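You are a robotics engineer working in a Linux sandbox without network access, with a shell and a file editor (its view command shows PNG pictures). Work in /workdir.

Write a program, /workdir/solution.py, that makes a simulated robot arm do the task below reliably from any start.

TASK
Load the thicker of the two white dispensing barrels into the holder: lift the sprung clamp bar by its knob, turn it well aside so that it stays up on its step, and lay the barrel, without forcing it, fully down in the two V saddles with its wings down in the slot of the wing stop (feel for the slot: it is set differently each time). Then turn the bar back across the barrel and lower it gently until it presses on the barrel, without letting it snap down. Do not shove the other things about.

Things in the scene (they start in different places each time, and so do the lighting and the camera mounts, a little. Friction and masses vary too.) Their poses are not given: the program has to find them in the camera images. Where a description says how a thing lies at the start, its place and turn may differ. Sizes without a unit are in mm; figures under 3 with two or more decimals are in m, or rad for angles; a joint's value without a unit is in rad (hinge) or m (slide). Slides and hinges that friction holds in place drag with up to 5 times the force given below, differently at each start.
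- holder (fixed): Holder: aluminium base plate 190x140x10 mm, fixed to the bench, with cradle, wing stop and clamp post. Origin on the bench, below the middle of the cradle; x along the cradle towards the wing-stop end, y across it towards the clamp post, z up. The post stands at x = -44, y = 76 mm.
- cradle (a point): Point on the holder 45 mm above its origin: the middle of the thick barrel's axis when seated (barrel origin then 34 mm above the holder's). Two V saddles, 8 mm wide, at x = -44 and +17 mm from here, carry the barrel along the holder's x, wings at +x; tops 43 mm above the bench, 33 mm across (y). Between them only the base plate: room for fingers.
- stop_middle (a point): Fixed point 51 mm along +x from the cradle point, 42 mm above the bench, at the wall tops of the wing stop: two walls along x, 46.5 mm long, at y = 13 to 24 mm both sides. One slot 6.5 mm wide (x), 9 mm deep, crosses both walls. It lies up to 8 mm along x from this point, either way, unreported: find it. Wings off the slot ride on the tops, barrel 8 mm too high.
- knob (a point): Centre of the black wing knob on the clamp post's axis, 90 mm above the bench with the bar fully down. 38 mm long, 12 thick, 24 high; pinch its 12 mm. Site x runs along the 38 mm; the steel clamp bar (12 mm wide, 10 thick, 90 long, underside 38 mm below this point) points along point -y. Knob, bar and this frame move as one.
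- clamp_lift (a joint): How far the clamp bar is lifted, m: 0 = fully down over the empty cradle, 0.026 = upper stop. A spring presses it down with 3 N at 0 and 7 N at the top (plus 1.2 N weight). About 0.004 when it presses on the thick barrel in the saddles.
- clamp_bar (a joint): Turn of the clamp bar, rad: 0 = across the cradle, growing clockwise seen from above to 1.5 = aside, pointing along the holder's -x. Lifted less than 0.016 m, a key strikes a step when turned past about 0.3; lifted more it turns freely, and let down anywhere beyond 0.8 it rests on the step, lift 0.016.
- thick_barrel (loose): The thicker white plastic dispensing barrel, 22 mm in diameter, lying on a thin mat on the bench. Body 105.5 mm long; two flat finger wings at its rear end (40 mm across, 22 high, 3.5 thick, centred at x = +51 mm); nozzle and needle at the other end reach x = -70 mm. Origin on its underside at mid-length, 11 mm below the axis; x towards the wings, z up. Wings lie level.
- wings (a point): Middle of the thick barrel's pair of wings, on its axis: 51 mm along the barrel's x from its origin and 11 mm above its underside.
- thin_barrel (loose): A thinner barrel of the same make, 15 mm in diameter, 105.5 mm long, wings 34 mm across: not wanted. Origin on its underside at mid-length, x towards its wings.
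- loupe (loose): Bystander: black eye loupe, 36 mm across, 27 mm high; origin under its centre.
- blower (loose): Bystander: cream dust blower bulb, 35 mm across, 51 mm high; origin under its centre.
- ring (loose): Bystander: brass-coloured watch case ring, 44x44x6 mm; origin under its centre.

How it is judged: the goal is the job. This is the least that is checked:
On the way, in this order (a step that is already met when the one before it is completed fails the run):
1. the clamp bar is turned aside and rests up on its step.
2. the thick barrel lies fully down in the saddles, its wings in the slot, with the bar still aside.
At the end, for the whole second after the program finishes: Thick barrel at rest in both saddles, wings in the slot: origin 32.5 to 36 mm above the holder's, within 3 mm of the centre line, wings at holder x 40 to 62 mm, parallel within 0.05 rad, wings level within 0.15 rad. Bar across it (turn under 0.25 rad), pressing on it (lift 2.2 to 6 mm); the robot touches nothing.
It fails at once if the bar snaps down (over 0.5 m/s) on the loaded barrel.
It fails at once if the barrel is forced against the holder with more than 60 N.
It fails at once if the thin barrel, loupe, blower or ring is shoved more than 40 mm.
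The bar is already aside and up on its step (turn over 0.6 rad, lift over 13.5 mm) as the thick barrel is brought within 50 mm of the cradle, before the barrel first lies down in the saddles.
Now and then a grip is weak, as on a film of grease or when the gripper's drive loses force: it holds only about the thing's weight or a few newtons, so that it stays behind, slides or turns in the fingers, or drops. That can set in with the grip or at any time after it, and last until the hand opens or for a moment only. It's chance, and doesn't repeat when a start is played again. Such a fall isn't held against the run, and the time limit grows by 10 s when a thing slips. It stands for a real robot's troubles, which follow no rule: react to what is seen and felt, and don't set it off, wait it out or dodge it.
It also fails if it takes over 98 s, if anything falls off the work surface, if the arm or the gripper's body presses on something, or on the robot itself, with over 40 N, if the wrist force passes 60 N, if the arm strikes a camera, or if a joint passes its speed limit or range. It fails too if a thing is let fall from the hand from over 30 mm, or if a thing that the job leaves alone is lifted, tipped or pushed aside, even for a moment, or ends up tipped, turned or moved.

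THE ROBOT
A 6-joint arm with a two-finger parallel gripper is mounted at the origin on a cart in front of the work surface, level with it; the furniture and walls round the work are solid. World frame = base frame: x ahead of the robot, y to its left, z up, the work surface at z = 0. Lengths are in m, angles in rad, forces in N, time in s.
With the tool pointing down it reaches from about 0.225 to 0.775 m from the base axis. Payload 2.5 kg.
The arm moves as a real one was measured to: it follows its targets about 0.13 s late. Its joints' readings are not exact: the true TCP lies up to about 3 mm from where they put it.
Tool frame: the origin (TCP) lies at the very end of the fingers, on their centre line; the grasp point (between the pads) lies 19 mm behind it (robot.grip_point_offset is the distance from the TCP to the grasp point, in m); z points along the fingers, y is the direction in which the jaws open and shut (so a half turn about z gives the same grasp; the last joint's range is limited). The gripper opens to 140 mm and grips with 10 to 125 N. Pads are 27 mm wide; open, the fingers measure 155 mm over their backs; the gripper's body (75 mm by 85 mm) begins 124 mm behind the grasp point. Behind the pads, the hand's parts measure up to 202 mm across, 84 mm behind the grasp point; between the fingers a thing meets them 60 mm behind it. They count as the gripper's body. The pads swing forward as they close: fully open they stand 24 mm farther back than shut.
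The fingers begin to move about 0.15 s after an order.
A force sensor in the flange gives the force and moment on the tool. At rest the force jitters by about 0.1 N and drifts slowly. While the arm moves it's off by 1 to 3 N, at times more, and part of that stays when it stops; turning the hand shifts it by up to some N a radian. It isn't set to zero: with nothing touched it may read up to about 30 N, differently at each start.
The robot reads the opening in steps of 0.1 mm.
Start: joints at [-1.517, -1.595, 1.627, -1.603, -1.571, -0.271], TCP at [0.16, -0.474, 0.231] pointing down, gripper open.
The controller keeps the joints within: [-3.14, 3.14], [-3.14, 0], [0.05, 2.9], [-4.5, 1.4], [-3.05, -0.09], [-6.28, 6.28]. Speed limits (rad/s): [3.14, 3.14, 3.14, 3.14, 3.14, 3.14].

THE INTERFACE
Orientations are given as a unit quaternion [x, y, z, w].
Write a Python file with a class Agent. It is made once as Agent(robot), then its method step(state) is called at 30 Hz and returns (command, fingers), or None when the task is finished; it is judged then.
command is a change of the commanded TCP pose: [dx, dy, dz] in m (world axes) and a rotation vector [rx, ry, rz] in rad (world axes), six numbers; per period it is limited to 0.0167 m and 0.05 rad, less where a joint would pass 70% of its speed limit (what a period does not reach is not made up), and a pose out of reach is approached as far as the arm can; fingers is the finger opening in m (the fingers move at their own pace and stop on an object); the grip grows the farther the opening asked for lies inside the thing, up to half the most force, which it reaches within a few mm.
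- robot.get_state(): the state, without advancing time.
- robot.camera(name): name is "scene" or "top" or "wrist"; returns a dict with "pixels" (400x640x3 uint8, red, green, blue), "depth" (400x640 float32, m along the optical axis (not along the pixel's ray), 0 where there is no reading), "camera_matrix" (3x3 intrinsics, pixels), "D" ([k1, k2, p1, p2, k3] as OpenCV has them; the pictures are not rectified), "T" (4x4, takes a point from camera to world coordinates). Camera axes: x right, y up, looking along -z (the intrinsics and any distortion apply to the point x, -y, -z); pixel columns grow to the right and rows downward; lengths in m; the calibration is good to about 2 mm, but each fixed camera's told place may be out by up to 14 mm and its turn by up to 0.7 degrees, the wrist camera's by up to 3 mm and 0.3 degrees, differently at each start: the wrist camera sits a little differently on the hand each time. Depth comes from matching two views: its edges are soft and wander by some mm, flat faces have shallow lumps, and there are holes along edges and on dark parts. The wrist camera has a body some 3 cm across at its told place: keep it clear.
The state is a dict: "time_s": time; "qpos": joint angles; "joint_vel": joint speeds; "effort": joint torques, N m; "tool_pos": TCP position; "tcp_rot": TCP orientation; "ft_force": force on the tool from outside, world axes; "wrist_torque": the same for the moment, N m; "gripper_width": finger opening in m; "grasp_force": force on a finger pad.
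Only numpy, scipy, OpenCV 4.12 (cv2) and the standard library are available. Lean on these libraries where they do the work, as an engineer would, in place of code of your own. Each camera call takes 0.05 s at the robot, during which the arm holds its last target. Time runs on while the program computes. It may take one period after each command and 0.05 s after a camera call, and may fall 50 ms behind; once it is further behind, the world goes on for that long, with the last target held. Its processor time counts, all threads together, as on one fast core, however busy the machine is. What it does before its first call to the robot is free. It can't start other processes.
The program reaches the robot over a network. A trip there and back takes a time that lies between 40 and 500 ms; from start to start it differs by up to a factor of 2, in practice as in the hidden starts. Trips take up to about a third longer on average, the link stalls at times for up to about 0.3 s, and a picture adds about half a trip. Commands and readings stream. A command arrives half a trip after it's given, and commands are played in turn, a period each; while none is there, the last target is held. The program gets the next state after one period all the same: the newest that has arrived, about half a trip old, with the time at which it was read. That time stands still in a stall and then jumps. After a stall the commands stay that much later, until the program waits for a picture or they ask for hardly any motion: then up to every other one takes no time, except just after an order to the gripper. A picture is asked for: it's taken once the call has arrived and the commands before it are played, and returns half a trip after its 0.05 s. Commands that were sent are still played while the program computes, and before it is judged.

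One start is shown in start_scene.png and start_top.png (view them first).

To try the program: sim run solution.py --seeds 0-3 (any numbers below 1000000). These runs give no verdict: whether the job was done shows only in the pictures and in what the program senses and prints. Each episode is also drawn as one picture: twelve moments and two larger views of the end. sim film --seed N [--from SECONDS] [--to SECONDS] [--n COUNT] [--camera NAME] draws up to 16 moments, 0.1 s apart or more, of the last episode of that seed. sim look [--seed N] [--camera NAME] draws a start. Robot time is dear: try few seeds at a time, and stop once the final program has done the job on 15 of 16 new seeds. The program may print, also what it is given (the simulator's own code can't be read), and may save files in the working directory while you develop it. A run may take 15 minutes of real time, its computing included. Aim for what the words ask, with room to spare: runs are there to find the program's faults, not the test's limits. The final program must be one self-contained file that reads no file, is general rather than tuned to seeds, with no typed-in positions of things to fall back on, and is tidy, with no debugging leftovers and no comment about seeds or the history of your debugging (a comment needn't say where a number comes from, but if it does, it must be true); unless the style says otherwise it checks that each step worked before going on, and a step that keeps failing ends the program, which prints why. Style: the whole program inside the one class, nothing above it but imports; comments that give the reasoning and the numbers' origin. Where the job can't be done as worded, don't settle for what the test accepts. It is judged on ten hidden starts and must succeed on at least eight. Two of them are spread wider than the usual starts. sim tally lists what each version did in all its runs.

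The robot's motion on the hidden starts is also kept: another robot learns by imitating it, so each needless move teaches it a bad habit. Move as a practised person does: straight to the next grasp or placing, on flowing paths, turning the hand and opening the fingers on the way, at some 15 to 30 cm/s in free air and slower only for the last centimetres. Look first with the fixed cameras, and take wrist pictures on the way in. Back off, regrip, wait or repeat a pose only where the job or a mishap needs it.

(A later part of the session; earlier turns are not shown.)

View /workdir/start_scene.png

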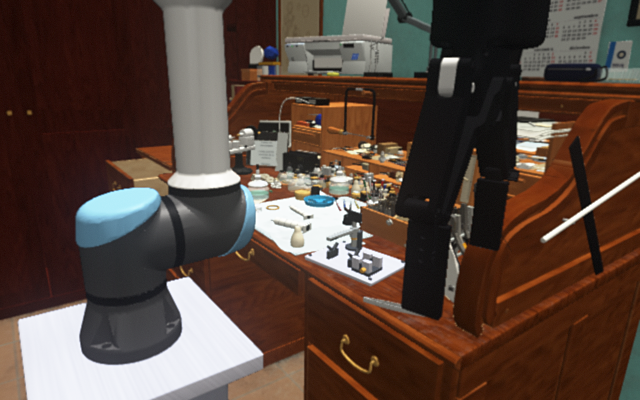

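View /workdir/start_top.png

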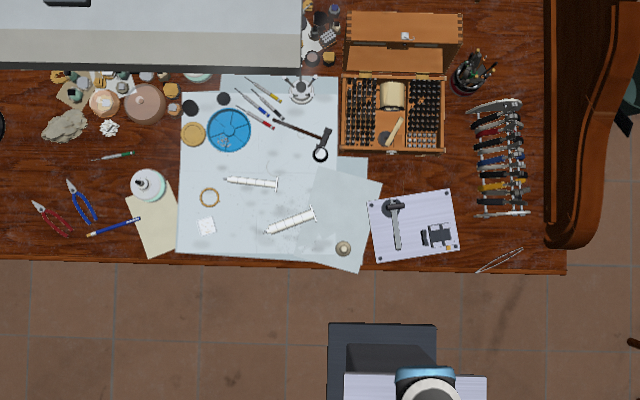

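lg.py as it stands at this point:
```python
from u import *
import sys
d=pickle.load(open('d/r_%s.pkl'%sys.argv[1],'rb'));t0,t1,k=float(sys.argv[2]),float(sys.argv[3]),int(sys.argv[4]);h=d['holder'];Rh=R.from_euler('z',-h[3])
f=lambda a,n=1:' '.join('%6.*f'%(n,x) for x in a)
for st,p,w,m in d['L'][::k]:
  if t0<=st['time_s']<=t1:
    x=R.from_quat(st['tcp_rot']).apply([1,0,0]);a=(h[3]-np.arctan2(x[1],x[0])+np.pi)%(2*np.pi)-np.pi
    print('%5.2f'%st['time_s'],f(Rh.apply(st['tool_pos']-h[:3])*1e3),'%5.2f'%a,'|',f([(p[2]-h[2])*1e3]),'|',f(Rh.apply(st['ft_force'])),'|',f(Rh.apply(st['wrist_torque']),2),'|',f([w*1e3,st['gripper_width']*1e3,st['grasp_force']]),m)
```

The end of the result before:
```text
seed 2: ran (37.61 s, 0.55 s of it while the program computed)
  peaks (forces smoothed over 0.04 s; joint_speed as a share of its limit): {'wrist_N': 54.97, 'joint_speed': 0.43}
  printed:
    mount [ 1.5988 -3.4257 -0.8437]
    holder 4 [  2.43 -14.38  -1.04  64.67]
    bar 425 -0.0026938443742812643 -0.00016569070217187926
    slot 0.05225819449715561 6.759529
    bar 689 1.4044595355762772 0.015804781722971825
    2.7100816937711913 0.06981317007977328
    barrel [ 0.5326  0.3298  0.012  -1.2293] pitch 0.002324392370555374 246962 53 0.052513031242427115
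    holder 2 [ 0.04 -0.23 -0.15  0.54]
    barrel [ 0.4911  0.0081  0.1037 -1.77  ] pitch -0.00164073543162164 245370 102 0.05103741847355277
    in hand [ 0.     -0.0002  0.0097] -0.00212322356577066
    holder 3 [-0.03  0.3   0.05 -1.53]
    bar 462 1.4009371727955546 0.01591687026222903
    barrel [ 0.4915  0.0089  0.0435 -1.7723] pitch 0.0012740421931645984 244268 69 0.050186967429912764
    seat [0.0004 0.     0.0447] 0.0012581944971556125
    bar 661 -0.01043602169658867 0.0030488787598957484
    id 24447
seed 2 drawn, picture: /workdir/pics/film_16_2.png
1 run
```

```bash
cd /workdir; python3 lg.py 24447 4.5 15 3;python3 lg.py 24447 17.5 38 4
```

View /workdir/pics/film_16_2.png

```text
 4.56  -44.2   76.3  112.3 -0.00 |   93.1 |    2.4    0.2   -7.8 |   0.11  -0.00   0.03 |   30.0   30.0    0.0 glide
 4.65  -44.1   76.0  105.1 -0.00 |   85.2 |    3.4    0.2   -7.9 |   0.13   0.00   0.04 |   30.0   30.0    0.0 glide
 4.75  -44.1   76.0   97.1 -0.00 |   81.2 |    2.6    0.1   -8.3 |   0.14   0.01   0.03 |   30.0   30.0    0.0 glide
 4.85  -44.1   75.9   89.3 -0.00 |   81.1 |    2.4    0.2   -8.8 |   0.13   0.01   0.05 |   30.0   30.0    0.0 wait
 4.95  -44.1   75.8   83.5 -0.00 |   81.1 |    2.8   -0.2   -9.0 |   0.13   0.02   0.04 |   30.0   30.0    0.0 wait
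 5.05  -44.1   75.8   81.6 -0.00 |   81.1 |    2.6   -0.4   -8.5 |   0.15   0.01   0.04 |   30.0   30.0    0.0 wait
 5.15  -44.1   75.9   81.2 -0.00 |   81.1 |    2.8   -0.1   -8.4 |   0.14   0.00   0.04 |   30.0   30.0    0.0 wait
 5.25  -44.1   75.9   81.1 -0.00 |   81.1 |    2.7   -0.1   -8.2 |   0.14   0.00   0.03 |   12.0   30.0    0.0 0.012
 5.36  -44.1   75.9   81.1 -0.00 |   81.1 |    2.8    0.0   -8.3 |   0.13   0.01   0.04 |   12.0   30.0    0.0 0.012
 5.45  -44.1   75.9   81.1 -0.00 |   81.1 |    2.8    0.2   -8.3 |   0.14   0.01   0.05 |   12.0   30.0    0.0 0.012
 5.56  -44.1   75.9   81.1 -0.00 |   81.1 |    2.6   -0.3   -7.9 |   0.06   0.01   0.02 |   12.0   12.4    0.3 0.012
 5.65  -44.1   75.9   81.1 -0.00 |   81.1 |    2.6   -0.2   -8.3 |   0.10  -0.01  -0.04 |   12.0   12.1    3.6 0.012
 5.75  -44.1   75.9   81.1 -0.00 |   81.1 |    3.0   -0.2   -8.0 |   0.11   0.01  -0.06 |   12.0   12.1    3.6 0.012
 5.85  -44.1   75.9   81.1 -0.00 |   81.1 |    2.9   -0.2   -8.1 |   0.11   0.00  -0.03 |   11.5   12.1    3.6 0.0115
 5.95  -44.1   75.9   81.1 -0.00 |   81.1 |    2.6   -0.4   -8.0 |   0.12   0.01  -0.04 |   11.5   12.1    3.6 0.0115
 6.05  -44.1   75.9   81.1 -0.00 |   81.1 |    2.7   -0.5   -7.9 |   0.11   0.01  -0.04 |   11.5   12.1    3.6 0.0115
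 6.16  -44.1   75.9   81.1 -0.00 |   81.1 |    2.6   -0.3   -7.8 |   0.10   0.00  -0.05 |   11.5   11.7    6.8 0.0115
 6.26  -44.1   75.9   81.1 -0.00 |   81.1 |    2.7    0.0   -7.7 |   0.10   0.02  -0.03 |   11.5   11.7    6.9 0.0115
 6.36  -44.1   75.9   81.1 -0.00 |   81.1 |    2.8   -0.3   -8.0 |   0.09   0.01  -0.04 |   11.5   11.7    6.8 0.0115
 6.45  -44.1   75.9   81.1 -0.00 |   81.1 |    2.7   -0.3   -7.7 |   0.10   0.02  -0.05 |   11.0   11.7    6.8 0.011
 6.55  -44.1   75.9   81.1 -0.00 |   81.1 |    2.6   -0.1   -7.9 |   0.10   0.02  -0.04 |   11.0   11.7    6.8 0.011
 6.65  -44.1   75.9   81.1 -0.00 |   81.1 |    2.8   -0.1   -8.0 |   0.12   0.01  -0.03 |   11.0   11.7    6.8 0.011
 6.75  -44.1   75.9   81.1 -0.00 |   81.1 |    2.7   -0.3   -7.6 |   0.07   0.02  -0.04 |   11.0   11.5   12.2 0.011
 6.85  -44.1   75.9   81.1 -0.00 |   81.1 |    2.9   -0.2   -7.5 |   0.06   0.01  -0.04 |   11.0   11.5   12.2 0.011
 6.95  -44.1   75.9   81.1 -0.00 |   81.1 |    2.7   -0.2   -7.8 |   0.07   0.02  -0.04 |   11.0   11.5   12.2 0.011
 7.05  -44.1   75.9   81.1 -0.00 |   81.1 |    2.9   -0.2   -7.6 |   0.05   0.02  -0.05 |   10.5   11.5   12.2 0.0105
 7.16  -44.1   75.9   81.1 -0.00 |   81.1 |    2.8   -0.6   -7.7 |   0.08   0.01  -0.04 |   10.5   11.5   12.2 0.0105
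 7.25  -44.1   75.9   81.1 -0.00 |   81.1 |    2.7   -0.4   -7.9 |   0.05   0.03  -0.05 |   10.5   11.5   12.2 0.0105
 7.36  -44.1   75.9   81.2 -0.00 |   81.1 |    2.7   -0.5   -7.2 |   0.03   0.02  -0.04 |   10.5   11.2   18.1 0.0105
 7.45  -44.1   75.9   81.2 -0.00 |   81.1 |    2.7   -0.5   -7.3 |   0.03   0.01  -0.04 |   10.5   11.2   18.1 0.0105
 7.55  -44.1   75.9   81.2 -0.00 |   81.1 |    2.7   -0.4   -7.1 |   0.03   0.01  -0.04 |   10.5   11.2   18.1 0.0105
 7.66  -44.1   75.9   81.2 -0.00 |   81.1 |    2.6   -0.3   -7.2 |   0.01  -0.00  -0.05 |   10.0   11.2   18.1 0.01
 7.75  -44.1   75.9   81.2 -0.00 |   81.1 |    2.7   -0.6   -7.4 |   0.02   0.02  -0.04 |   10.0   11.2   18.1 0.01
 7.85  -44.1   75.9   81.2 -0.00 |   81.1 |    2.6   -0.4   -7.2 |   0.03   0.01  -0.03 |   10.0   11.2   18.1 0.01
 7.95  -44.1   75.9   81.2 -0.00 |   81.1 |    2.7   -0.5   -6.8 |  -0.02   0.01  -0.04 |   10.0   11.0   24.2 0.01
 8.05  -44.1   75.9   81.2 -0.00 |   81.1 |    2.8   -0.5   -6.9 |  -0.00  -0.01  -0.04 |   10.0   11.0   24.2 0.01
 8.15  -44.1   75.9   81.2 -0.00 |   81.1 |    2.6   -0.2   -6.9 |  -0.01  -0.00  -0.04 |   10.0   11.0   24.2 0.01
 8.25  -44.1   75.9   81.2 -0.00 |   81.5 |    2.7   -0.6   -6.9 |  -0.00  -0.01  -0.03 |   10.0   11.0   24.2 lift
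 8.35  -44.1   75.9   81.2 -0.00 |   84.3 |    2.7   -0.4   -6.7 |  -0.02   0.01  -0.05 |   10.0   11.0   24.2 lift
 8.45  -44.1   75.8   81.3 -0.00 |   88.1 |    2.7    0.8  -12.1 |   0.33   0.07  -0.05 |   10.0   11.0   23.8 lift
 8.55  -44.1   75.7   82.8 -0.00 |   92.0 |    2.6    1.4  -13.7 |   0.69   0.13  -0.05 |   10.0   11.0   23.7 lift
 8.65  -44.1   75.7   86.0 -0.00 |   95.8 |    3.0    1.5  -13.8 |   0.64   0.12  -0.04 |   10.0   11.0   23.7 lift
 8.76  -44.1   75.7   90.0 -0.00 |   99.6 |    2.7    1.5  -15.0 |   0.68   0.11  -0.04 |   10.0   11.0   23.7 lift
 8.86  -44.1   75.7   93.8 -0.00 |  101.5 |    2.7    1.4  -14.8 |   0.72   0.12  -0.04 |   10.0   11.0   23.6 lift
 8.95  -44.1   75.7   97.2 -0.00 |  101.6 |    2.4    1.4  -15.9 |   0.75   0.13  -0.04 |   10.0   11.0   23.6 lift
 9.05  -44.1   75.7   99.9 -0.00 |  101.6 |    2.8    1.4  -15.6 |   0.69   0.11  -0.05 |   10.0   11.0   23.6 lift
 9.15  -44.1   75.7  100.8 -0.00 |  101.6 |    2.8    1.7  -16.0 |   0.78   0.12  -0.03 |   10.0   10.8   23.6 lift
 9.25  -44.1   75.7  101.0 -0.00 |  101.6 |    2.7    1.8  -16.1 |   0.89   0.16  -0.03 |   10.0   10.8   23.6 lift
 9.35  -44.1   75.7  101.0 -0.00 |  101.6 |    2.5    1.9  -16.2 |   0.92   0.14  -0.06 |   10.0   10.8   23.6 lift
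 9.46  -44.1   75.7  101.0 -0.00 |  101.6 |    2.4    1.8  -15.8 |   0.94   0.15  -0.04 |   10.0   10.8   23.6 turn
 9.55  -44.1   75.7  101.0 -0.00 |  101.6 |    2.5    1.6  -16.0 |   0.94   0.15  -0.03 |   10.0   10.8   23.6 turn
 9.66  -44.1   75.7  101.1 -0.00 |  101.6 |    2.8    2.1  -15.8 |   0.91   0.12   0.04 |   10.0   10.8   23.6 turn
 9.75  -44.1   75.7  101.1  0.02 |  101.6 |    2.8    2.0  -15.8 |   0.90   0.13   0.13 |   10.0   10.8   23.6 turn
 9.85  -44.1   75.7  101.1  0.08 |  101.6 |    2.6    1.8  -16.3 |   0.93   0.12   0.14 |   10.0   10.8   23.6 turn
 9.95  -44.1   75.7  101.1  0.18 |  101.6 |    2.8    1.7  -16.2 |   0.95   0.13   0.14 |   10.0   10.8   23.6 turn
10.06  -44.1   75.7  101.1  0.31 |  101.6 |    2.7    1.7  -15.2 |   0.97   0.13   0.16 |   10.0   10.8   23.6 turn
10.15  -44.1   75.7  101.1  0.43 |  101.6 |    3.0    1.2  -16.5 |   1.00   0.13   0.13 |   10.0   10.8   23.6 turn
10.25  -44.1   75.7  101.1  0.56 |  101.6 |    3.9    1.5  -16.1 |   1.01   0.13   0.16 |   10.0   10.8   23.6 turn
10.35  -44.1   75.7  101.1  0.69 |  101.6 |    2.9    1.2  -16.3 |   1.05   0.13   0.13 |   10.0   10.8   23.6 turn
10.45  -44.1   75.7  101.1  0.81 |  101.6 |    2.8    1.1  -16.2 |   1.07   0.09   0.14 |   10.0   10.8   23.6 turn
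10.55  -44.1   75.7  101.1  0.94 |  101.6 |    2.6    1.3  -16.3 |   1.08   0.08   0.13 |   10.0   10.8   23.6 turn
10.65  -44.1   75.8  101.1  1.07 |  101.6 |    2.2    1.6  -16.4 |   1.06   0.03   0.13 |   10.0   10.8   23.6 turn
10.76  -44.1   75.8  101.1  1.21 |  101.6 |    2.6    0.9  -16.4 |   1.07   0.00   0.13 |   10.0   10.8   23.6 turn
10.86  -44.1   75.8  101.1  1.32 |  101.6 |    3.1    0.3  -15.5 |   1.07  -0.04   0.12 |   10.0   10.8   23.6 turn
10.95  -44.1   75.8  101.1  1.38 |  101.6 |    3.2    1.0  -16.1 |   1.05  -0.06   0.11 |   10.0   10.8   23.6 turn
11.06  -44.1   75.8  101.1  1.41 |  101.6 |    3.1    0.7  -16.0 |   1.06  -0.05   0.10 |   10.0   10.8   23.6 turn
11.15  -44.1   75.8  101.1  1.42 |  101.6 |    2.9    0.7  -16.3 |   1.05  -0.06   0.12 |   10.0   10.8   23.6 turn
11.25  -44.1   75.8  101.1  1.42 |  101.6 |    2.7    0.5  -16.1 |   1.07  -0.05   0.12 |   10.0   10.8   23.6 turn
11.35  -44.1   75.8  101.1  1.42 |  101.6 |    2.9    0.8  -15.7 |   1.06  -0.06   0.11 |   10.0   10.8   23.6 turn
11.46  -44.1   75.8  101.1  1.42 |  101.5 |    2.8    0.6  -15.8 |   1.06  -0.05   0.11 |   10.0   10.8   23.6 lower
11.55  -44.1   75.8  101.1  1.42 |  101.0 |    2.8    0.7  -15.6 |   1.04  -0.05   0.11 |   10.0   10.8   23.7 lower
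11.66  -44.1   75.8  101.0  1.42 |  100.5 |    2.9    0.4  -15.1 |   1.00  -0.05   0.11 |   10.0   10.8   23.7 lower
11.75  -44.1   75.8  100.7  1.42 |  100.0 |    2.9    0.8  -15.1 |   0.98  -0.06   0.09 |   10.0   10.8   23.7 lower
11.85  -44.1   75.8  100.3  1.42 |   99.5 |    3.0    0.9  -14.9 |   1.00  -0.05   0.09 |   10.0   10.8   23.7 lower
11.95  -44.1   75.8   99.8  1.42 |   99.0 |    3.0    0.8  -14.5 |   0.98  -0.05   0.09 |   10.0   10.8   23.7 lower
12.05  -44.1   75.8   99.3  1.42 |   98.5 |    3.0    1.0  -14.7 |   0.97  -0.06   0.09 |   10.0   10.8   23.7 lower
12.15  -44.1   75.8   98.8  1.42 |   98.0 |    2.6    0.8  -14.7 |   0.96  -0.06   0.10 |   10.0   10.8   23.7 lower
12.25  -44.1   75.8   98.3  1.42 |   97.5 |    2.8    0.9  -14.8 |   0.96  -0.06   0.11 |   10.0   10.8   23.7 lower
12.35  -44.1   75.8   97.8  1.42 |   97.0 |    3.0    1.0  -14.7 |   0.95  -0.06   0.11 |   10.0   10.8   23.7 lower
12.45  -44.1   75.8   97.3  1.42 |   96.6 |    2.9    0.7  -14.7 |   0.95  -0.06   0.11 |   10.0   10.8   23.7 lower
12.55  -44.1   75.9   97.2  1.42 |   96.6 |    3.0   -1.7   -6.6 |   0.05  -0.02   0.09 |   10.0   11.0   24.6 lower
12.65  -44.1   76.1   97.2  1.42 |   96.6 |    2.8   -3.4   -2.4 |  -0.51  -0.03   0.08 |   10.0   11.0   25.0 lower
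12.75  -44.2   76.1   97.1  1.42 |   96.6 |    2.8   -3.9   -1.2 |  -0.72  -0.06   0.05 |   10.0   11.0   25.1 lower
12.85  -44.2   76.1   97.1  1.42 |   96.6 |    2.9   -4.1   -0.9 |  -0.77  -0.05   0.07 |   10.0   11.0   25.1 lower
12.96  -44.2   76.1   97.1  1.42 |   96.6 |    2.8   -3.7   -1.1 |  -0.77  -0.05   0.05 |   10.0   11.0   25.1 lower
13.05  -44.2   76.1   97.1  1.42 |   96.6 |    2.7   -4.0   -1.0 |  -0.78  -0.05   0.07 |   36.0   11.0   25.1 open
13.15  -44.2   76.1   97.1  1.42 |   96.6 |    2.8   -4.0   -1.0 |  -0.77  -0.07   0.05 |   36.0   11.0   25.1 open
13.25  -44.2   76.1   97.1  1.42 |   96.6 |    2.8   -4.3   -0.7 |  -0.78  -0.07   0.05 |   36.0   11.0   25.1 open
13.35  -44.1   75.9   96.8  1.42 |   96.6 |    3.4   -1.8   -8.8 |   0.02  -0.09   0.04 |   36.0   22.8    0.0 open
13.45  -44.1   75.9   96.6  1.42 |   96.6 |    3.6   -1.9   -8.2 |   0.03  -0.10   0.02 |   36.0   35.9    0.0 open
13.55  -44.1   75.9   96.6  1.42 |   96.6 |    3.5   -1.7   -8.4 |   0.03  -0.10   0.03 |   36.0   36.0    0.0 open
13.66  -44.1   75.9   96.6  1.42 |   96.6 |    3.3   -1.8   -8.2 |   0.02  -0.10   0.02 |   36.0   36.0    0.0 open
13.93  -44.1   75.9   96.6  1.42 |   98.3 |    3.5   -1.6   -8.4 |   0.02  -0.08   0.03 |   36.0   36.0    0.0 open
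14.03  -44.1   75.9   96.6  1.42 |  104.9 |    3.5   -1.6   -8.6 |   0.02  -0.10   0.02 |   36.0   36.0    0.0 open
14.14  -44.1   75.8   97.8  1.42 |  116.6 |    2.9   -1.4   -8.4 |   0.02  -0.11   0.02 |   36.0   36.0    0.0 open
14.23  -44.1   75.7  102.0  1.42 |  128.3 |    2.8   -2.0   -9.5 |   0.03  -0.12   0.03 |   36.0   36.0    0.0 open
14.34  -44.1   75.8  112.1  1.42 |  134.9 |    2.4   -1.7   -9.9 |   0.02  -0.11   0.04 |   36.0   36.0    0.0 open
14.44  -44.4   75.9  123.4  1.42 |  136.6 |    3.6   -1.7   -7.7 |   0.05  -0.16   0.03 |   36.0   36.0    0.0 open
14.53  -47.1   75.0  131.2  1.40 |  136.7 |    4.2   -2.2   -8.8 |   0.07  -0.25   0.03 |   36.0   36.0    0.0 open
14.63  -56.0   71.8  135.2  1.34 |  136.7 |    3.9   -1.8   -7.5 |   0.08  -0.23   0.02 |   36.0   36.0    0.0 open
14.74  -73.1   65.5  136.4  1.23 |  136.7 |    3.6   -1.7   -7.6 |   0.07  -0.15   0.04 |   36.0   36.0    0.0 open
14.83  -90.3   59.3  136.6  1.12 |  136.8 |    3.3   -2.2   -8.3 |   0.05  -0.10   0.05 |   36.0   36.0    0.0 open
14.93 -109.7   52.2  136.7  0.99 |  136.8 |    3.5   -2.2   -9.1 |   0.07  -0.10   0.05 |   36.0   36.0    0.0 open
17.53 -329.4  -27.0   38.8 -0.54 |   13.9 |    1.7    0.5   -8.2 |   0.12   0.06   0.02 |   36.0   36.0    0.0 open
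17.67 -329.4  -27.0   29.9 -0.54 |    6.7 |    2.3   -0.2   -8.4 |   0.12   0.08   0.03 |   36.0   36.0    0.0 open
17.80 -329.4  -27.0   21.1 -0.54 |    6.1 |    2.6   -0.1   -7.9 |   0.11   0.07   0.03 |   36.0   36.0    0.0 open
17.93 -329.4  -27.1   12.4 -0.54 |    6.1 |    2.6    0.0   -8.6 |   0.12   0.08   0.03 |   36.0   36.0    0.0 open
18.07 -329.3  -27.2    7.0 -0.54 |    6.1 |    2.1    0.5   -8.1 |   0.10   0.07   0.03 |   20.0   36.0    0.0 gripb
18.20 -329.4  -27.1    6.2 -0.54 |    6.1 |    2.1    0.3   -7.7 |   0.10   0.08   0.04 |   20.0   36.0    0.0 gripb
18.34 -329.4  -27.0    6.1 -0.54 |    6.1 |    1.8    0.6   -7.9 |   0.12   0.06   0.04 |   20.0   30.1    0.0 gripb
18.48 -329.4  -27.0    6.2 -0.54 |    6.1 |    2.1   -0.1   -6.8 |   0.02   0.01   0.04 |   20.0   20.7   18.2 gripb
18.60 -329.4  -27.0    6.2 -0.54 |    6.1 |    2.1    0.1   -6.7 |   0.02   0.01   0.02 |   20.0   20.7   18.2 gripb
18.73 -329.4  -27.0    6.2 -0.54 |    6.1 |    2.1    0.1   -6.6 |   0.02   0.02   0.02 |   20.0   20.7   18.2 gripb
18.88 -329.4  -27.0    6.2 -0.54 |    6.2 |    2.2   -0.1   -6.5 |   0.02   0.01   0.02 |   20.0   20.7   18.2 gripb
18.97 -329.4  -27.0    6.2 -0.54 |   10.8 |    2.0    0.1   -6.5 |   0.02   0.01   0.01 |   20.0   20.7   18.2 gripb
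18.97 -329.4  -27.0    6.2 -0.54 |   29.2 |    2.0    0.1   -6.5 |   0.02   0.01   0.01 |   20.0   20.7   18.2 gripb
19.27 -329.3  -27.1    6.5 -0.54 |   54.9 |    2.1    0.2   -8.7 |   0.10   0.06   0.03 |   20.0   20.7   18.1 gripb
19.41 -329.2  -27.3   12.4 -0.54 |   80.9 |    2.3    0.1  -11.0 |   0.12   0.09   0.04 |   20.0   20.7   18.1 gripb
19.53 -329.3  -27.2   28.8 -0.54 |  106.8 |    2.4    0.2   -9.9 |   0.12   0.10   0.03 |   20.0   20.7   18.1 gripb
19.67 -329.4  -27.0   53.3 -0.54 |  128.1 |    2.6    0.8   -9.5 |   0.13   0.09   0.05 |   20.0   20.7   18.1 gripb
19.80 -329.0  -26.9   79.1 -0.54 |  135.6 |    1.6   -0.0   -8.8 |   0.13   0.16   0.03 |   20.0   20.7   18.1 gripb
19.93 -321.3  -26.2  104.8 -0.53 |  135.8 |    0.6    0.2   -9.3 |   0.09   0.32   0.04 |   20.0   20.7   18.1 gripb
20.07 -297.0  -23.9  125.4 -0.49 |  135.7 |    1.4    0.2   -7.3 |   0.11   0.20   0.04 |   20.0   20.7   18.1 gripb
20.20 -262.4  -20.8  134.3 -0.43 |  135.5 |    0.7    0.2   -8.4 |   0.13   0.09   0.02 |   20.0   20.7   18.1 gripb
20.33 -225.7  -17.9  135.7 -0.37 |  135.4 |    3.0    0.8   -8.7 |   0.12   0.07   0.02 |   20.0   20.7   18.1 gripb
20.47 -188.9  -14.9  135.7 -0.31 |  135.3 |    1.7   -0.1   -8.4 |   0.12   0.04   0.01 |   20.0   20.7   18.1 gripb
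20.60 -152.0  -11.8  135.6 -0.24 |  135.2 |    1.3    0.4   -9.1 |   0.13   0.04   0.03 |   20.0   20.7   18.1 gripb
20.74 -112.9   -8.5  135.5 -0.18 |  133.5 |    1.6    0.2   -8.3 |   0.12   0.03   0.03 |   20.0   20.7   18.1 gripb
20.87  -78.4   -5.6  135.4 -0.12 |  123.3 |    3.9   -0.0   -9.1 |   0.15   0.01   0.05 |   20.0   20.7   18.1 gripb
21.00  -42.8   -2.7  135.2 -0.06 |  106.9 |    3.1    0.3   -8.1 |   0.13  -0.13   0.03 |   20.0   20.7   18.1 gripb
21.13  -17.5   -0.6  132.8 -0.02 |   96.8 |    4.7   -0.4   -8.2 |   0.15  -0.22   0.04 |   20.0   20.7   18.1 gripb
21.27   -8.4    0.1  122.2 -0.00 |   95.1 |    2.1   -0.6   -8.4 |   0.13  -0.06   0.04 |   20.0   20.7   18.1 gripb
21.74   -7.0   -0.2   95.2 -0.00 |   91.0 |    3.0   -0.1   -8.6 |   0.14   0.02   0.04 |   20.0   20.7   18.1 place
21.88   -7.0   -0.0   94.6 -0.00 |   80.5 |    3.5    0.4   -7.8 |   0.13   0.01   0.04 |   20.0   20.7   18.1 place
22.01   -7.0    0.0   88.9 -0.00 |   69.8 |    3.4    0.6   -8.2 |   0.13   0.02   0.04 |   20.0   20.7   18.1 place
22.14   -7.0   -0.1   79.0 -0.00 |   59.2 |    2.8   -0.5   -7.9 |   0.13   0.01   0.04 |   20.0   20.7   18.1 place
22.28   -7.0   -0.2   67.8 -0.00 |   49.3 |    3.0   -0.2   -8.1 |   0.12   0.02   0.05 |   20.0   20.7   18.1 place
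22.42   -7.0   -0.3   57.2 -0.00 |   46.7 |    3.5   -0.1   -8.7 |   0.15   0.02   0.05 |   20.0   20.7   18.1 place
22.54   -7.0   -0.5   49.6 -0.00 |   45.1 |    3.5   -0.1   -9.4 |   0.13   0.03   0.03 |   20.0   20.7   18.1 place
22.68   -7.0   -0.4   46.5 -0.00 |   43.6 |    2.9   -0.3   -8.7 |   0.13   0.00   0.04 |   20.0   20.7   18.1 place
22.81   -7.0   -0.4   44.9 -0.00 |   42.1 |    2.9   -0.1   -8.7 |   0.12   0.01   0.04 |   20.0   20.7   18.1 place
22.95   -7.0   -0.3   43.3 -0.00 |   40.5 |    2.6    0.0   -8.7 |   0.13   0.01   0.05 |   20.0   20.7   18.1 place
23.07   -7.0   -0.4   41.8 -0.00 |   39.0 |    2.8   -0.3   -8.5 |   0.13   0.01   0.04 |   20.0   20.7   18.1 place
23.22   -7.0   -0.3   40.2 -0.00 |   37.6 |    2.7   -0.1   -8.3 |   0.13   0.01   0.05 |   20.0   20.7   18.1 place
23.34   -7.0   -0.4   38.8 -0.00 |   37.3 |    2.7   -0.3   -8.3 |   0.13   0.01   0.03 |   20.0   20.7   18.1 place
23.48   -7.0   -0.2   37.7 -0.00 |   37.0 |    3.2   -1.2   -4.1 |  -0.13  -0.02   0.09 |   20.0   20.7   18.4 place
23.62   -7.0   -0.2   37.6 -0.00 |   36.6 |    3.3   -3.7    0.8 |  -1.00  -0.06   0.08 |   20.0   20.7   18.8 place
23.74   -7.0   -0.1   37.5 -0.00 |   36.2 |    3.2   -6.2    6.1 |  -1.77  -0.07   0.11 |   20.0   20.7   19.3 place
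23.88   -7.0   -0.1   37.3 -0.00 |   35.9 |    3.5   -9.1   13.1 |  -2.83  -0.11   0.11 |   20.0   20.7   19.8 place
24.01   -7.0    0.0   37.2 -0.00 |   35.5 |    3.4  -12.1   19.1 |  -3.76  -0.13   0.11 |   20.0   20.7   20.4 place
24.14   -7.0    0.1   37.1 -0.00 |   35.1 |    3.5  -14.9   26.0 |  -4.79  -0.17   0.13 |   20.0   20.7   20.9 place
24.24   -7.0    0.1   37.0 -0.00 |   34.7 |    3.5  -16.5   29.5 |  -5.40  -0.23   0.09 |   20.0   20.7   21.3 place
24.42   -7.0    0.1   36.6 -0.00 |   34.3 |    4.0  -17.2   31.1 |  -5.61  -0.23   0.09 |   20.0   20.7   21.5 place
24.54   -7.0    0.1   36.5 -0.00 |   34.3 |    3.7  -19.5   36.5 |  -6.50  -0.22   0.08 |   20.0   20.7   22.0 place
24.68   -7.0    0.1   36.4 -0.00 |   34.3 |    3.8  -22.1   41.4 |  -7.40  -0.23   0.09 |   20.0   20.7   22.5 place
24.81   -7.0    0.2   36.4 -0.00 |   34.3 |    4.0  -22.5   42.4 |  -7.62  -0.27   0.08 |   20.0   20.7   22.6 place
24.95   -7.0    0.2   36.3 -0.00 |   34.3 |    3.9  -22.5   42.8 |  -7.63  -0.27   0.08 |   20.0   20.7   22.6 place
25.07   -7.0    0.2   36.4 -0.00 |   34.3 |    4.1  -22.6   42.5 |  -7.64  -0.25   0.08 |   36.0   20.7   22.6 open
25.21   -7.0    0.2   36.4 -0.00 |   34.3 |    4.1  -22.7   42.7 |  -7.64  -0.26   0.08 |   36.0   20.7   22.6 open
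25.34   -7.1    0.0   35.3 -0.00 |   34.3 |    3.5    0.2   -8.6 |   0.17   0.04   0.05 |   36.0   30.6    0.0 open
25.48   -7.0   -0.3   34.3 -0.00 |   34.3 |    3.3   -0.6   -7.7 |   0.11   0.01   0.04 |   36.0   36.0    0.0 open
25.61   -7.0   -0.3   34.3 -0.00 |   34.3 |    3.1   -0.4   -7.8 |   0.11   0.01   0.05 |   36.0   36.0    0.0 open
25.74   -7.0   -0.3   34.3 -0.00 |   36.7 |    3.1   -0.4   -7.5 |   0.13   0.00   0.06 |   36.0   36.0    0.0 open
25.88   -7.0   -0.4   34.4 -0.00 |   51.7 |    3.3   -0.3   -8.0 |   0.13   0.02   0.05 |   36.0   36.0    0.0 open
26.01   -7.0   -0.6   38.7 -0.00 |   76.9 |    2.6    0.1   -9.2 |   0.12   0.01   0.04 |   36.0   36.0    0.0 open
26.14   -7.0   -0.5   54.5 -0.00 |  103.2 |    2.8   -0.8   -9.6 |   0.13   0.01   0.06 |   36.0   36.0    0.0 open
26.28   -7.0   -0.1   80.3 -0.00 |  127.0 |    3.0   -1.0   -9.8 |   0.15  -0.01   0.03 |   36.0   36.0    0.0 open
26.42   -7.0   -0.0  106.1 -0.00 |  138.5 |    2.2    0.3   -8.4 |   0.12   0.01   0.04 |   36.0   36.0    0.0 open
26.54   -7.2    0.6  126.6  0.01 |  140.2 |    4.0   -0.5   -8.0 |   0.11  -0.01   0.06 |   36.0   36.0    0.0 open
26.68   -8.9    3.9  137.3  0.07 |  141.0 |    2.9   -0.2   -8.0 |   0.08  -0.03   0.04 |   36.0   36.0    0.0 open
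26.81  -12.5   11.0  140.0  0.21 |  141.8 |    4.1   -1.5   -7.5 |   0.11  -0.02   0.04 |   36.0   36.0    0.0 open
26.94  -16.8   19.9  141.0  0.38 |  142.6 |    3.2   -1.5   -9.2 |   0.11  -0.03   0.03 |   36.0   36.0    0.0 open
27.07  -21.3   29.0  141.9  0.55 |  143.4 |    2.5   -1.3   -9.0 |   0.11  -0.07   0.05 |   36.0   36.0    0.0 open
27.21  -25.8   38.2  142.7  0.72 |  144.2 |    3.1   -0.3   -9.1 |   0.11  -0.07   0.05 |   36.0   36.0    0.0 open
27.35  -30.6   48.0  143.6  0.90 |  145.0 |    2.8   -2.0   -9.0 |   0.11  -0.11   0.04 |   36.0   36.0    0.0 open
27.48  -34.8   56.6  144.3  1.06 |  145.7 |    3.5   -1.6   -9.3 |   0.06  -0.08   0.05 |   36.0   36.0    0.0 open
27.62  -39.4   66.2  145.2  1.24 |  145.9 |    3.7   -2.2   -9.2 |   0.08  -0.08   0.05 |   36.0   36.0    0.0 open
27.93  -44.0   75.4  145.9  1.41 |  145.2 |    3.1   -2.4   -8.7 |   0.04  -0.10   0.02 |   36.0   36.0    0.0 open
28.07  -44.1   75.6  145.9  1.42 |  136.9 |    2.8   -2.0   -8.3 |   0.04  -0.12   0.04 |   36.0   36.0    0.0 open
28.20  -44.1   75.7  143.2  1.42 |  126.6 |    3.2   -2.1   -7.4 |   0.04  -0.10   0.04 |   36.0   36.0    0.0 open
28.33  -44.1   75.8  134.8  1.41 |  116.3 |    3.2   -2.1   -7.9 |   0.03  -0.11   0.04 |   36.0   36.0    0.0 open
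28.47  -44.0   75.8  125.0  1.41 |  106.0 |    3.1   -1.3   -8.8 |   0.04  -0.12   0.02 |   36.0   36.0    0.0 open
28.61  -44.0   75.9  118.1  1.41 |   97.7 |    2.7   -1.6   -8.1 |   0.03  -0.12   0.03 |   36.0   36.0    0.0 open
28.73  -44.0   76.0  109.7  1.41 |   97.0 |    2.8   -1.0   -8.1 |   0.03  -0.10   0.02 |   36.0   36.0    0.0 open
28.87  -44.0   75.9  100.7  1.40 |   97.0 |    2.5   -1.1   -8.7 |   0.01  -0.10   0.02 |   36.0   36.0    0.0 open
29.00  -44.0   75.9   97.5  1.40 |   97.0 |    2.9   -1.9   -8.5 |   0.03  -0.11   0.05 |   10.0   36.0    0.0 grip
29.14  -44.0   76.0   97.0  1.40 |   97.0 |    3.2   -2.1   -8.3 |   0.03  -0.11   0.03 |   10.0   36.0    0.0 grip
29.27  -44.0   76.0   97.0  1.40 |   97.0 |    3.0   -1.8   -8.6 |   0.03  -0.10   0.03 |   10.0   30.1    0.0 grip
29.40  -44.1   76.0   97.1  1.40 |   97.0 |    2.2   -2.8   -6.8 |  -0.22   0.13  -0.01 |   10.0   11.0   24.1 grip
29.53  -44.1   76.0   97.1  1.40 |   97.0 |    2.4   -2.7   -6.5 |  -0.21   0.14  -0.00 |   10.0   11.0   24.2 grip
29.67  -44.1   76.0   97.1  1.40 |   97.0 |    2.4   -2.5   -6.5 |  -0.22   0.15  -0.03 |   10.0   11.0   24.2 grip
29.81  -44.1   76.0   97.1  1.40 |   97.0 |    2.3   -2.7   -6.3 |  -0.21   0.14  -0.00 |   10.0   11.0   24.2 lift
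29.94  -44.1   76.0   97.1  1.40 |   99.2 |    2.3   -2.8   -6.4 |  -0.20   0.14  -0.01 |   10.0   11.0   24.2 lift
30.07  -44.1   75.8   97.3  1.40 |  101.5 |    2.6   -0.6  -15.5 |   0.49   0.07  -0.03 |   10.0   11.0   23.6 lift
30.20  -44.1   75.8   99.2  1.40 |  101.5 |    2.2   -0.3  -15.5 |   0.71   0.12  -0.00 |   10.0   11.0   23.6 lift
30.33  -44.1   75.8  100.7  1.40 |  101.5 |    2.6   -0.5  -15.4 |   0.70   0.12   0.00 |   10.0   11.0   23.6 lift
30.48  -44.1   75.8  100.9  1.40 |  101.5 |    2.4   -0.1  -15.7 |   0.82   0.12  -0.01 |   10.0   11.0   23.6 lift
30.60  -44.1   75.8  101.0  1.40 |  101.5 |    2.2    0.0  -15.8 |   0.81   0.10   0.00 |   10.0   11.0   23.6 turn
30.74  -44.1   75.8  101.0  1.40 |  101.5 |    2.3    0.0  -15.9 |   0.83   0.11  -0.03 |   10.0   11.0   23.6 turn
30.87  -44.0   75.8  101.0  1.38 |  101.5 |    2.6   -0.1  -15.7 |   0.82   0.10  -0.06 |   10.0   11.0   23.6 turn
31.00  -44.0   75.8  101.0  1.29 |  101.5 |    2.8    0.1  -15.5 |   0.82   0.10  -0.06 |   10.0   11.0   23.6 turn
31.13  -44.0   75.8  101.0  1.14 |  101.5 |    3.1    0.0  -16.2 |   0.81   0.12  -0.06 |   10.0   11.0   23.6 turn
31.27  -44.1   75.8  101.0  0.98 |  101.5 |    2.1    1.0  -16.2 |   0.80   0.13  -0.07 |   10.0   11.0   23.6 turn
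31.41  -44.1   75.8  101.0  0.80 |  101.5 |    2.7    0.4  -15.0 |   0.77   0.14  -0.07 |   10.0   11.0   23.6 turn
31.54  -44.1   75.7  101.0  0.63 |  101.5 |    3.1   -0.2  -16.1 |   0.74   0.16  -0.03 |   10.0   11.0   23.6 turn
31.68  -44.1   75.7  101.0  0.46 |  101.5 |    2.8    0.9  -14.6 |   0.69   0.17  -0.03 |   10.0   11.0   23.6 turn
31.80  -44.1   75.7  101.0  0.30 |  101.5 |    3.0    1.4  -15.6 |   0.68   0.15  -0.04 |   10.0   11.0   23.6 turn
31.93  -44.0   75.7  100.9  0.14 |  101.5 |    2.7    0.9  -15.6 |   0.65   0.13  -0.05 |   10.0   11.0   23.6 turn
32.07  -44.0   75.7  100.9  0.04 |  101.5 |    2.3    1.2  -15.9 |   0.64   0.12  -0.06 |   10.0   11.0   23.6 turn
32.20  -44.0   75.7  100.9  0.01 |  101.5 |    2.3    1.0  -15.7 |   0.63   0.12  -0.05 |   10.0   11.0   23.6 turn
32.33  -44.0   75.7  100.9  0.00 |  101.5 |    2.2    1.3  -15.6 |   0.64   0.12  -0.05 |   10.0   11.0   23.6 turn
32.47  -44.0   75.7  100.9  0.00 |  100.9 |    2.4    1.1  -15.8 |   0.65   0.12  -0.05 |   10.0   11.0   23.6 lower
32.61  -44.0   75.7  100.9  0.00 |   97.9 |    2.4    1.0  -15.5 |   0.62   0.12  -0.03 |   10.0   11.0   23.6 lower
32.74  -44.0   75.7  100.3  0.00 |   94.8 |    2.5    0.6  -15.2 |   0.53   0.10  -0.03 |   10.0   11.0   23.7 lower
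32.88  -44.0   75.7   97.9  0.00 |   91.6 |    2.5    0.6  -14.8 |   0.55   0.12  -0.04 |   10.0   11.0   23.7 lower
33.00  -44.0   75.7   95.0  0.00 |   88.6 |    2.4    1.0  -14.2 |   0.50   0.12  -0.04 |   10.0   11.0   23.8 lower
33.14  -44.0   75.7   91.7  0.00 |   88.0 |    2.8    0.6  -14.1 |   0.46   0.12  -0.04 |   10.0   11.0   23.8 lower
33.27  -44.0   75.7   88.9  0.00 |   87.7 |    2.9    0.6  -13.7 |   0.50   0.12  -0.03 |   10.0   11.0   23.9 lower
33.41  -44.0   75.7   87.7  0.00 |   87.2 |    2.6    0.3  -13.5 |   0.43   0.12  -0.03 |   10.0   11.0   23.9 lower
33.54  -44.0   75.8   87.2  0.00 |   86.6 |    2.4    0.1  -13.3 |   0.41   0.08  -0.03 |   10.0   11.0   23.9 lower
33.67  -44.0   75.8   86.8  0.00 |   86.1 |    2.5    0.2  -12.9 |   0.39   0.10  -0.03 |   10.0   11.0   23.9 lower
33.80  -44.0   75.7   86.2  0.00 |   85.6 |    2.6    0.5  -12.6 |   0.39   0.11  -0.03 |   10.0   11.0   23.9 lower
33.94  -44.0   75.7   85.7  0.00 |   85.1 |    3.1    0.6  -13.1 |   0.38   0.10  -0.03 |   10.0   11.0   23.9 lower
34.08  -44.0   75.8   85.2  0.00 |   84.6 |    2.7    0.9  -11.7 |   0.41   0.09  -0.03 |   10.0   11.0   24.0 lower
34.20  -44.0   75.9   84.9  0.00 |   84.5 |    2.9    0.9   -9.3 |   0.32   0.02  -0.03 |   10.0   11.0   24.3 lower
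34.33  -44.0   76.1   84.7  0.00 |   84.5 |    2.9    0.8   -7.0 |   0.20  -0.03  -0.04 |   10.0   11.0   24.5 lower
34.47  -44.0   76.1   84.7  0.00 |   84.5 |    2.8    0.9   -6.7 |   0.16  -0.06  -0.05 |   10.0   11.0   24.5 lower
34.60  -44.0   76.1   84.7  0.00 |   84.5 |    3.0    0.8   -6.8 |   0.15  -0.06  -0.05 |   10.0   11.0   24.5 lower
34.73  -44.0   76.1   84.7  0.00 |   84.5 |    2.9    0.8   -6.7 |   0.16  -0.05  -0.05 |   36.0   11.0   24.5 open
34.87  -44.0   76.1   84.7  0.00 |   84.5 |    2.9    0.8   -6.7 |   0.14  -0.05  -0.04 |   36.0   11.0   24.5 open
35.00  -44.0   76.0   84.5  0.00 |   84.5 |    3.1   -0.5   -8.1 |   0.13   0.01   0.04 |   36.0   22.8    0.0 open
35.13  -44.0   76.0   84.5 -0.00 |   84.5 |    3.1   -0.1   -8.4 |   0.12   0.01   0.05 |   36.0   36.0    0.0 open
35.27  -44.0   76.0   84.5  0.00 |   84.5 |    3.0   -0.1   -8.3 |   0.13   0.00   0.05 |   36.0   36.0    0.0 open
35.59  -44.0   76.0   84.5  0.00 |   86.2 |    3.1   -0.2   -8.3 |   0.13   0.01   0.05 |   36.0   36.0    0.0 open
35.72  -44.0   75.9   84.7  0.00 |   96.6 |    3.2    0.1   -8.9 |   0.13   0.02   0.05 |   36.0   36.0    0.0 open
35.86  -44.0   75.8   88.5  0.00 |  114.0 |    2.7    0.4   -8.9 |   0.14   0.02   0.05 |   36.0   36.0    0.0 open
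35.98  -44.0   75.9   99.5  0.00 |  128.9 |    2.7   -0.2   -8.9 |   0.16   0.01   0.03 |   36.0   36.0    0.0 open
36.12  -44.0   76.1  116.0 -0.00 |  134.3 |    2.1   -0.7   -8.5 |   0.13   0.00   0.05 |   36.0   36.0    0.0 open
```

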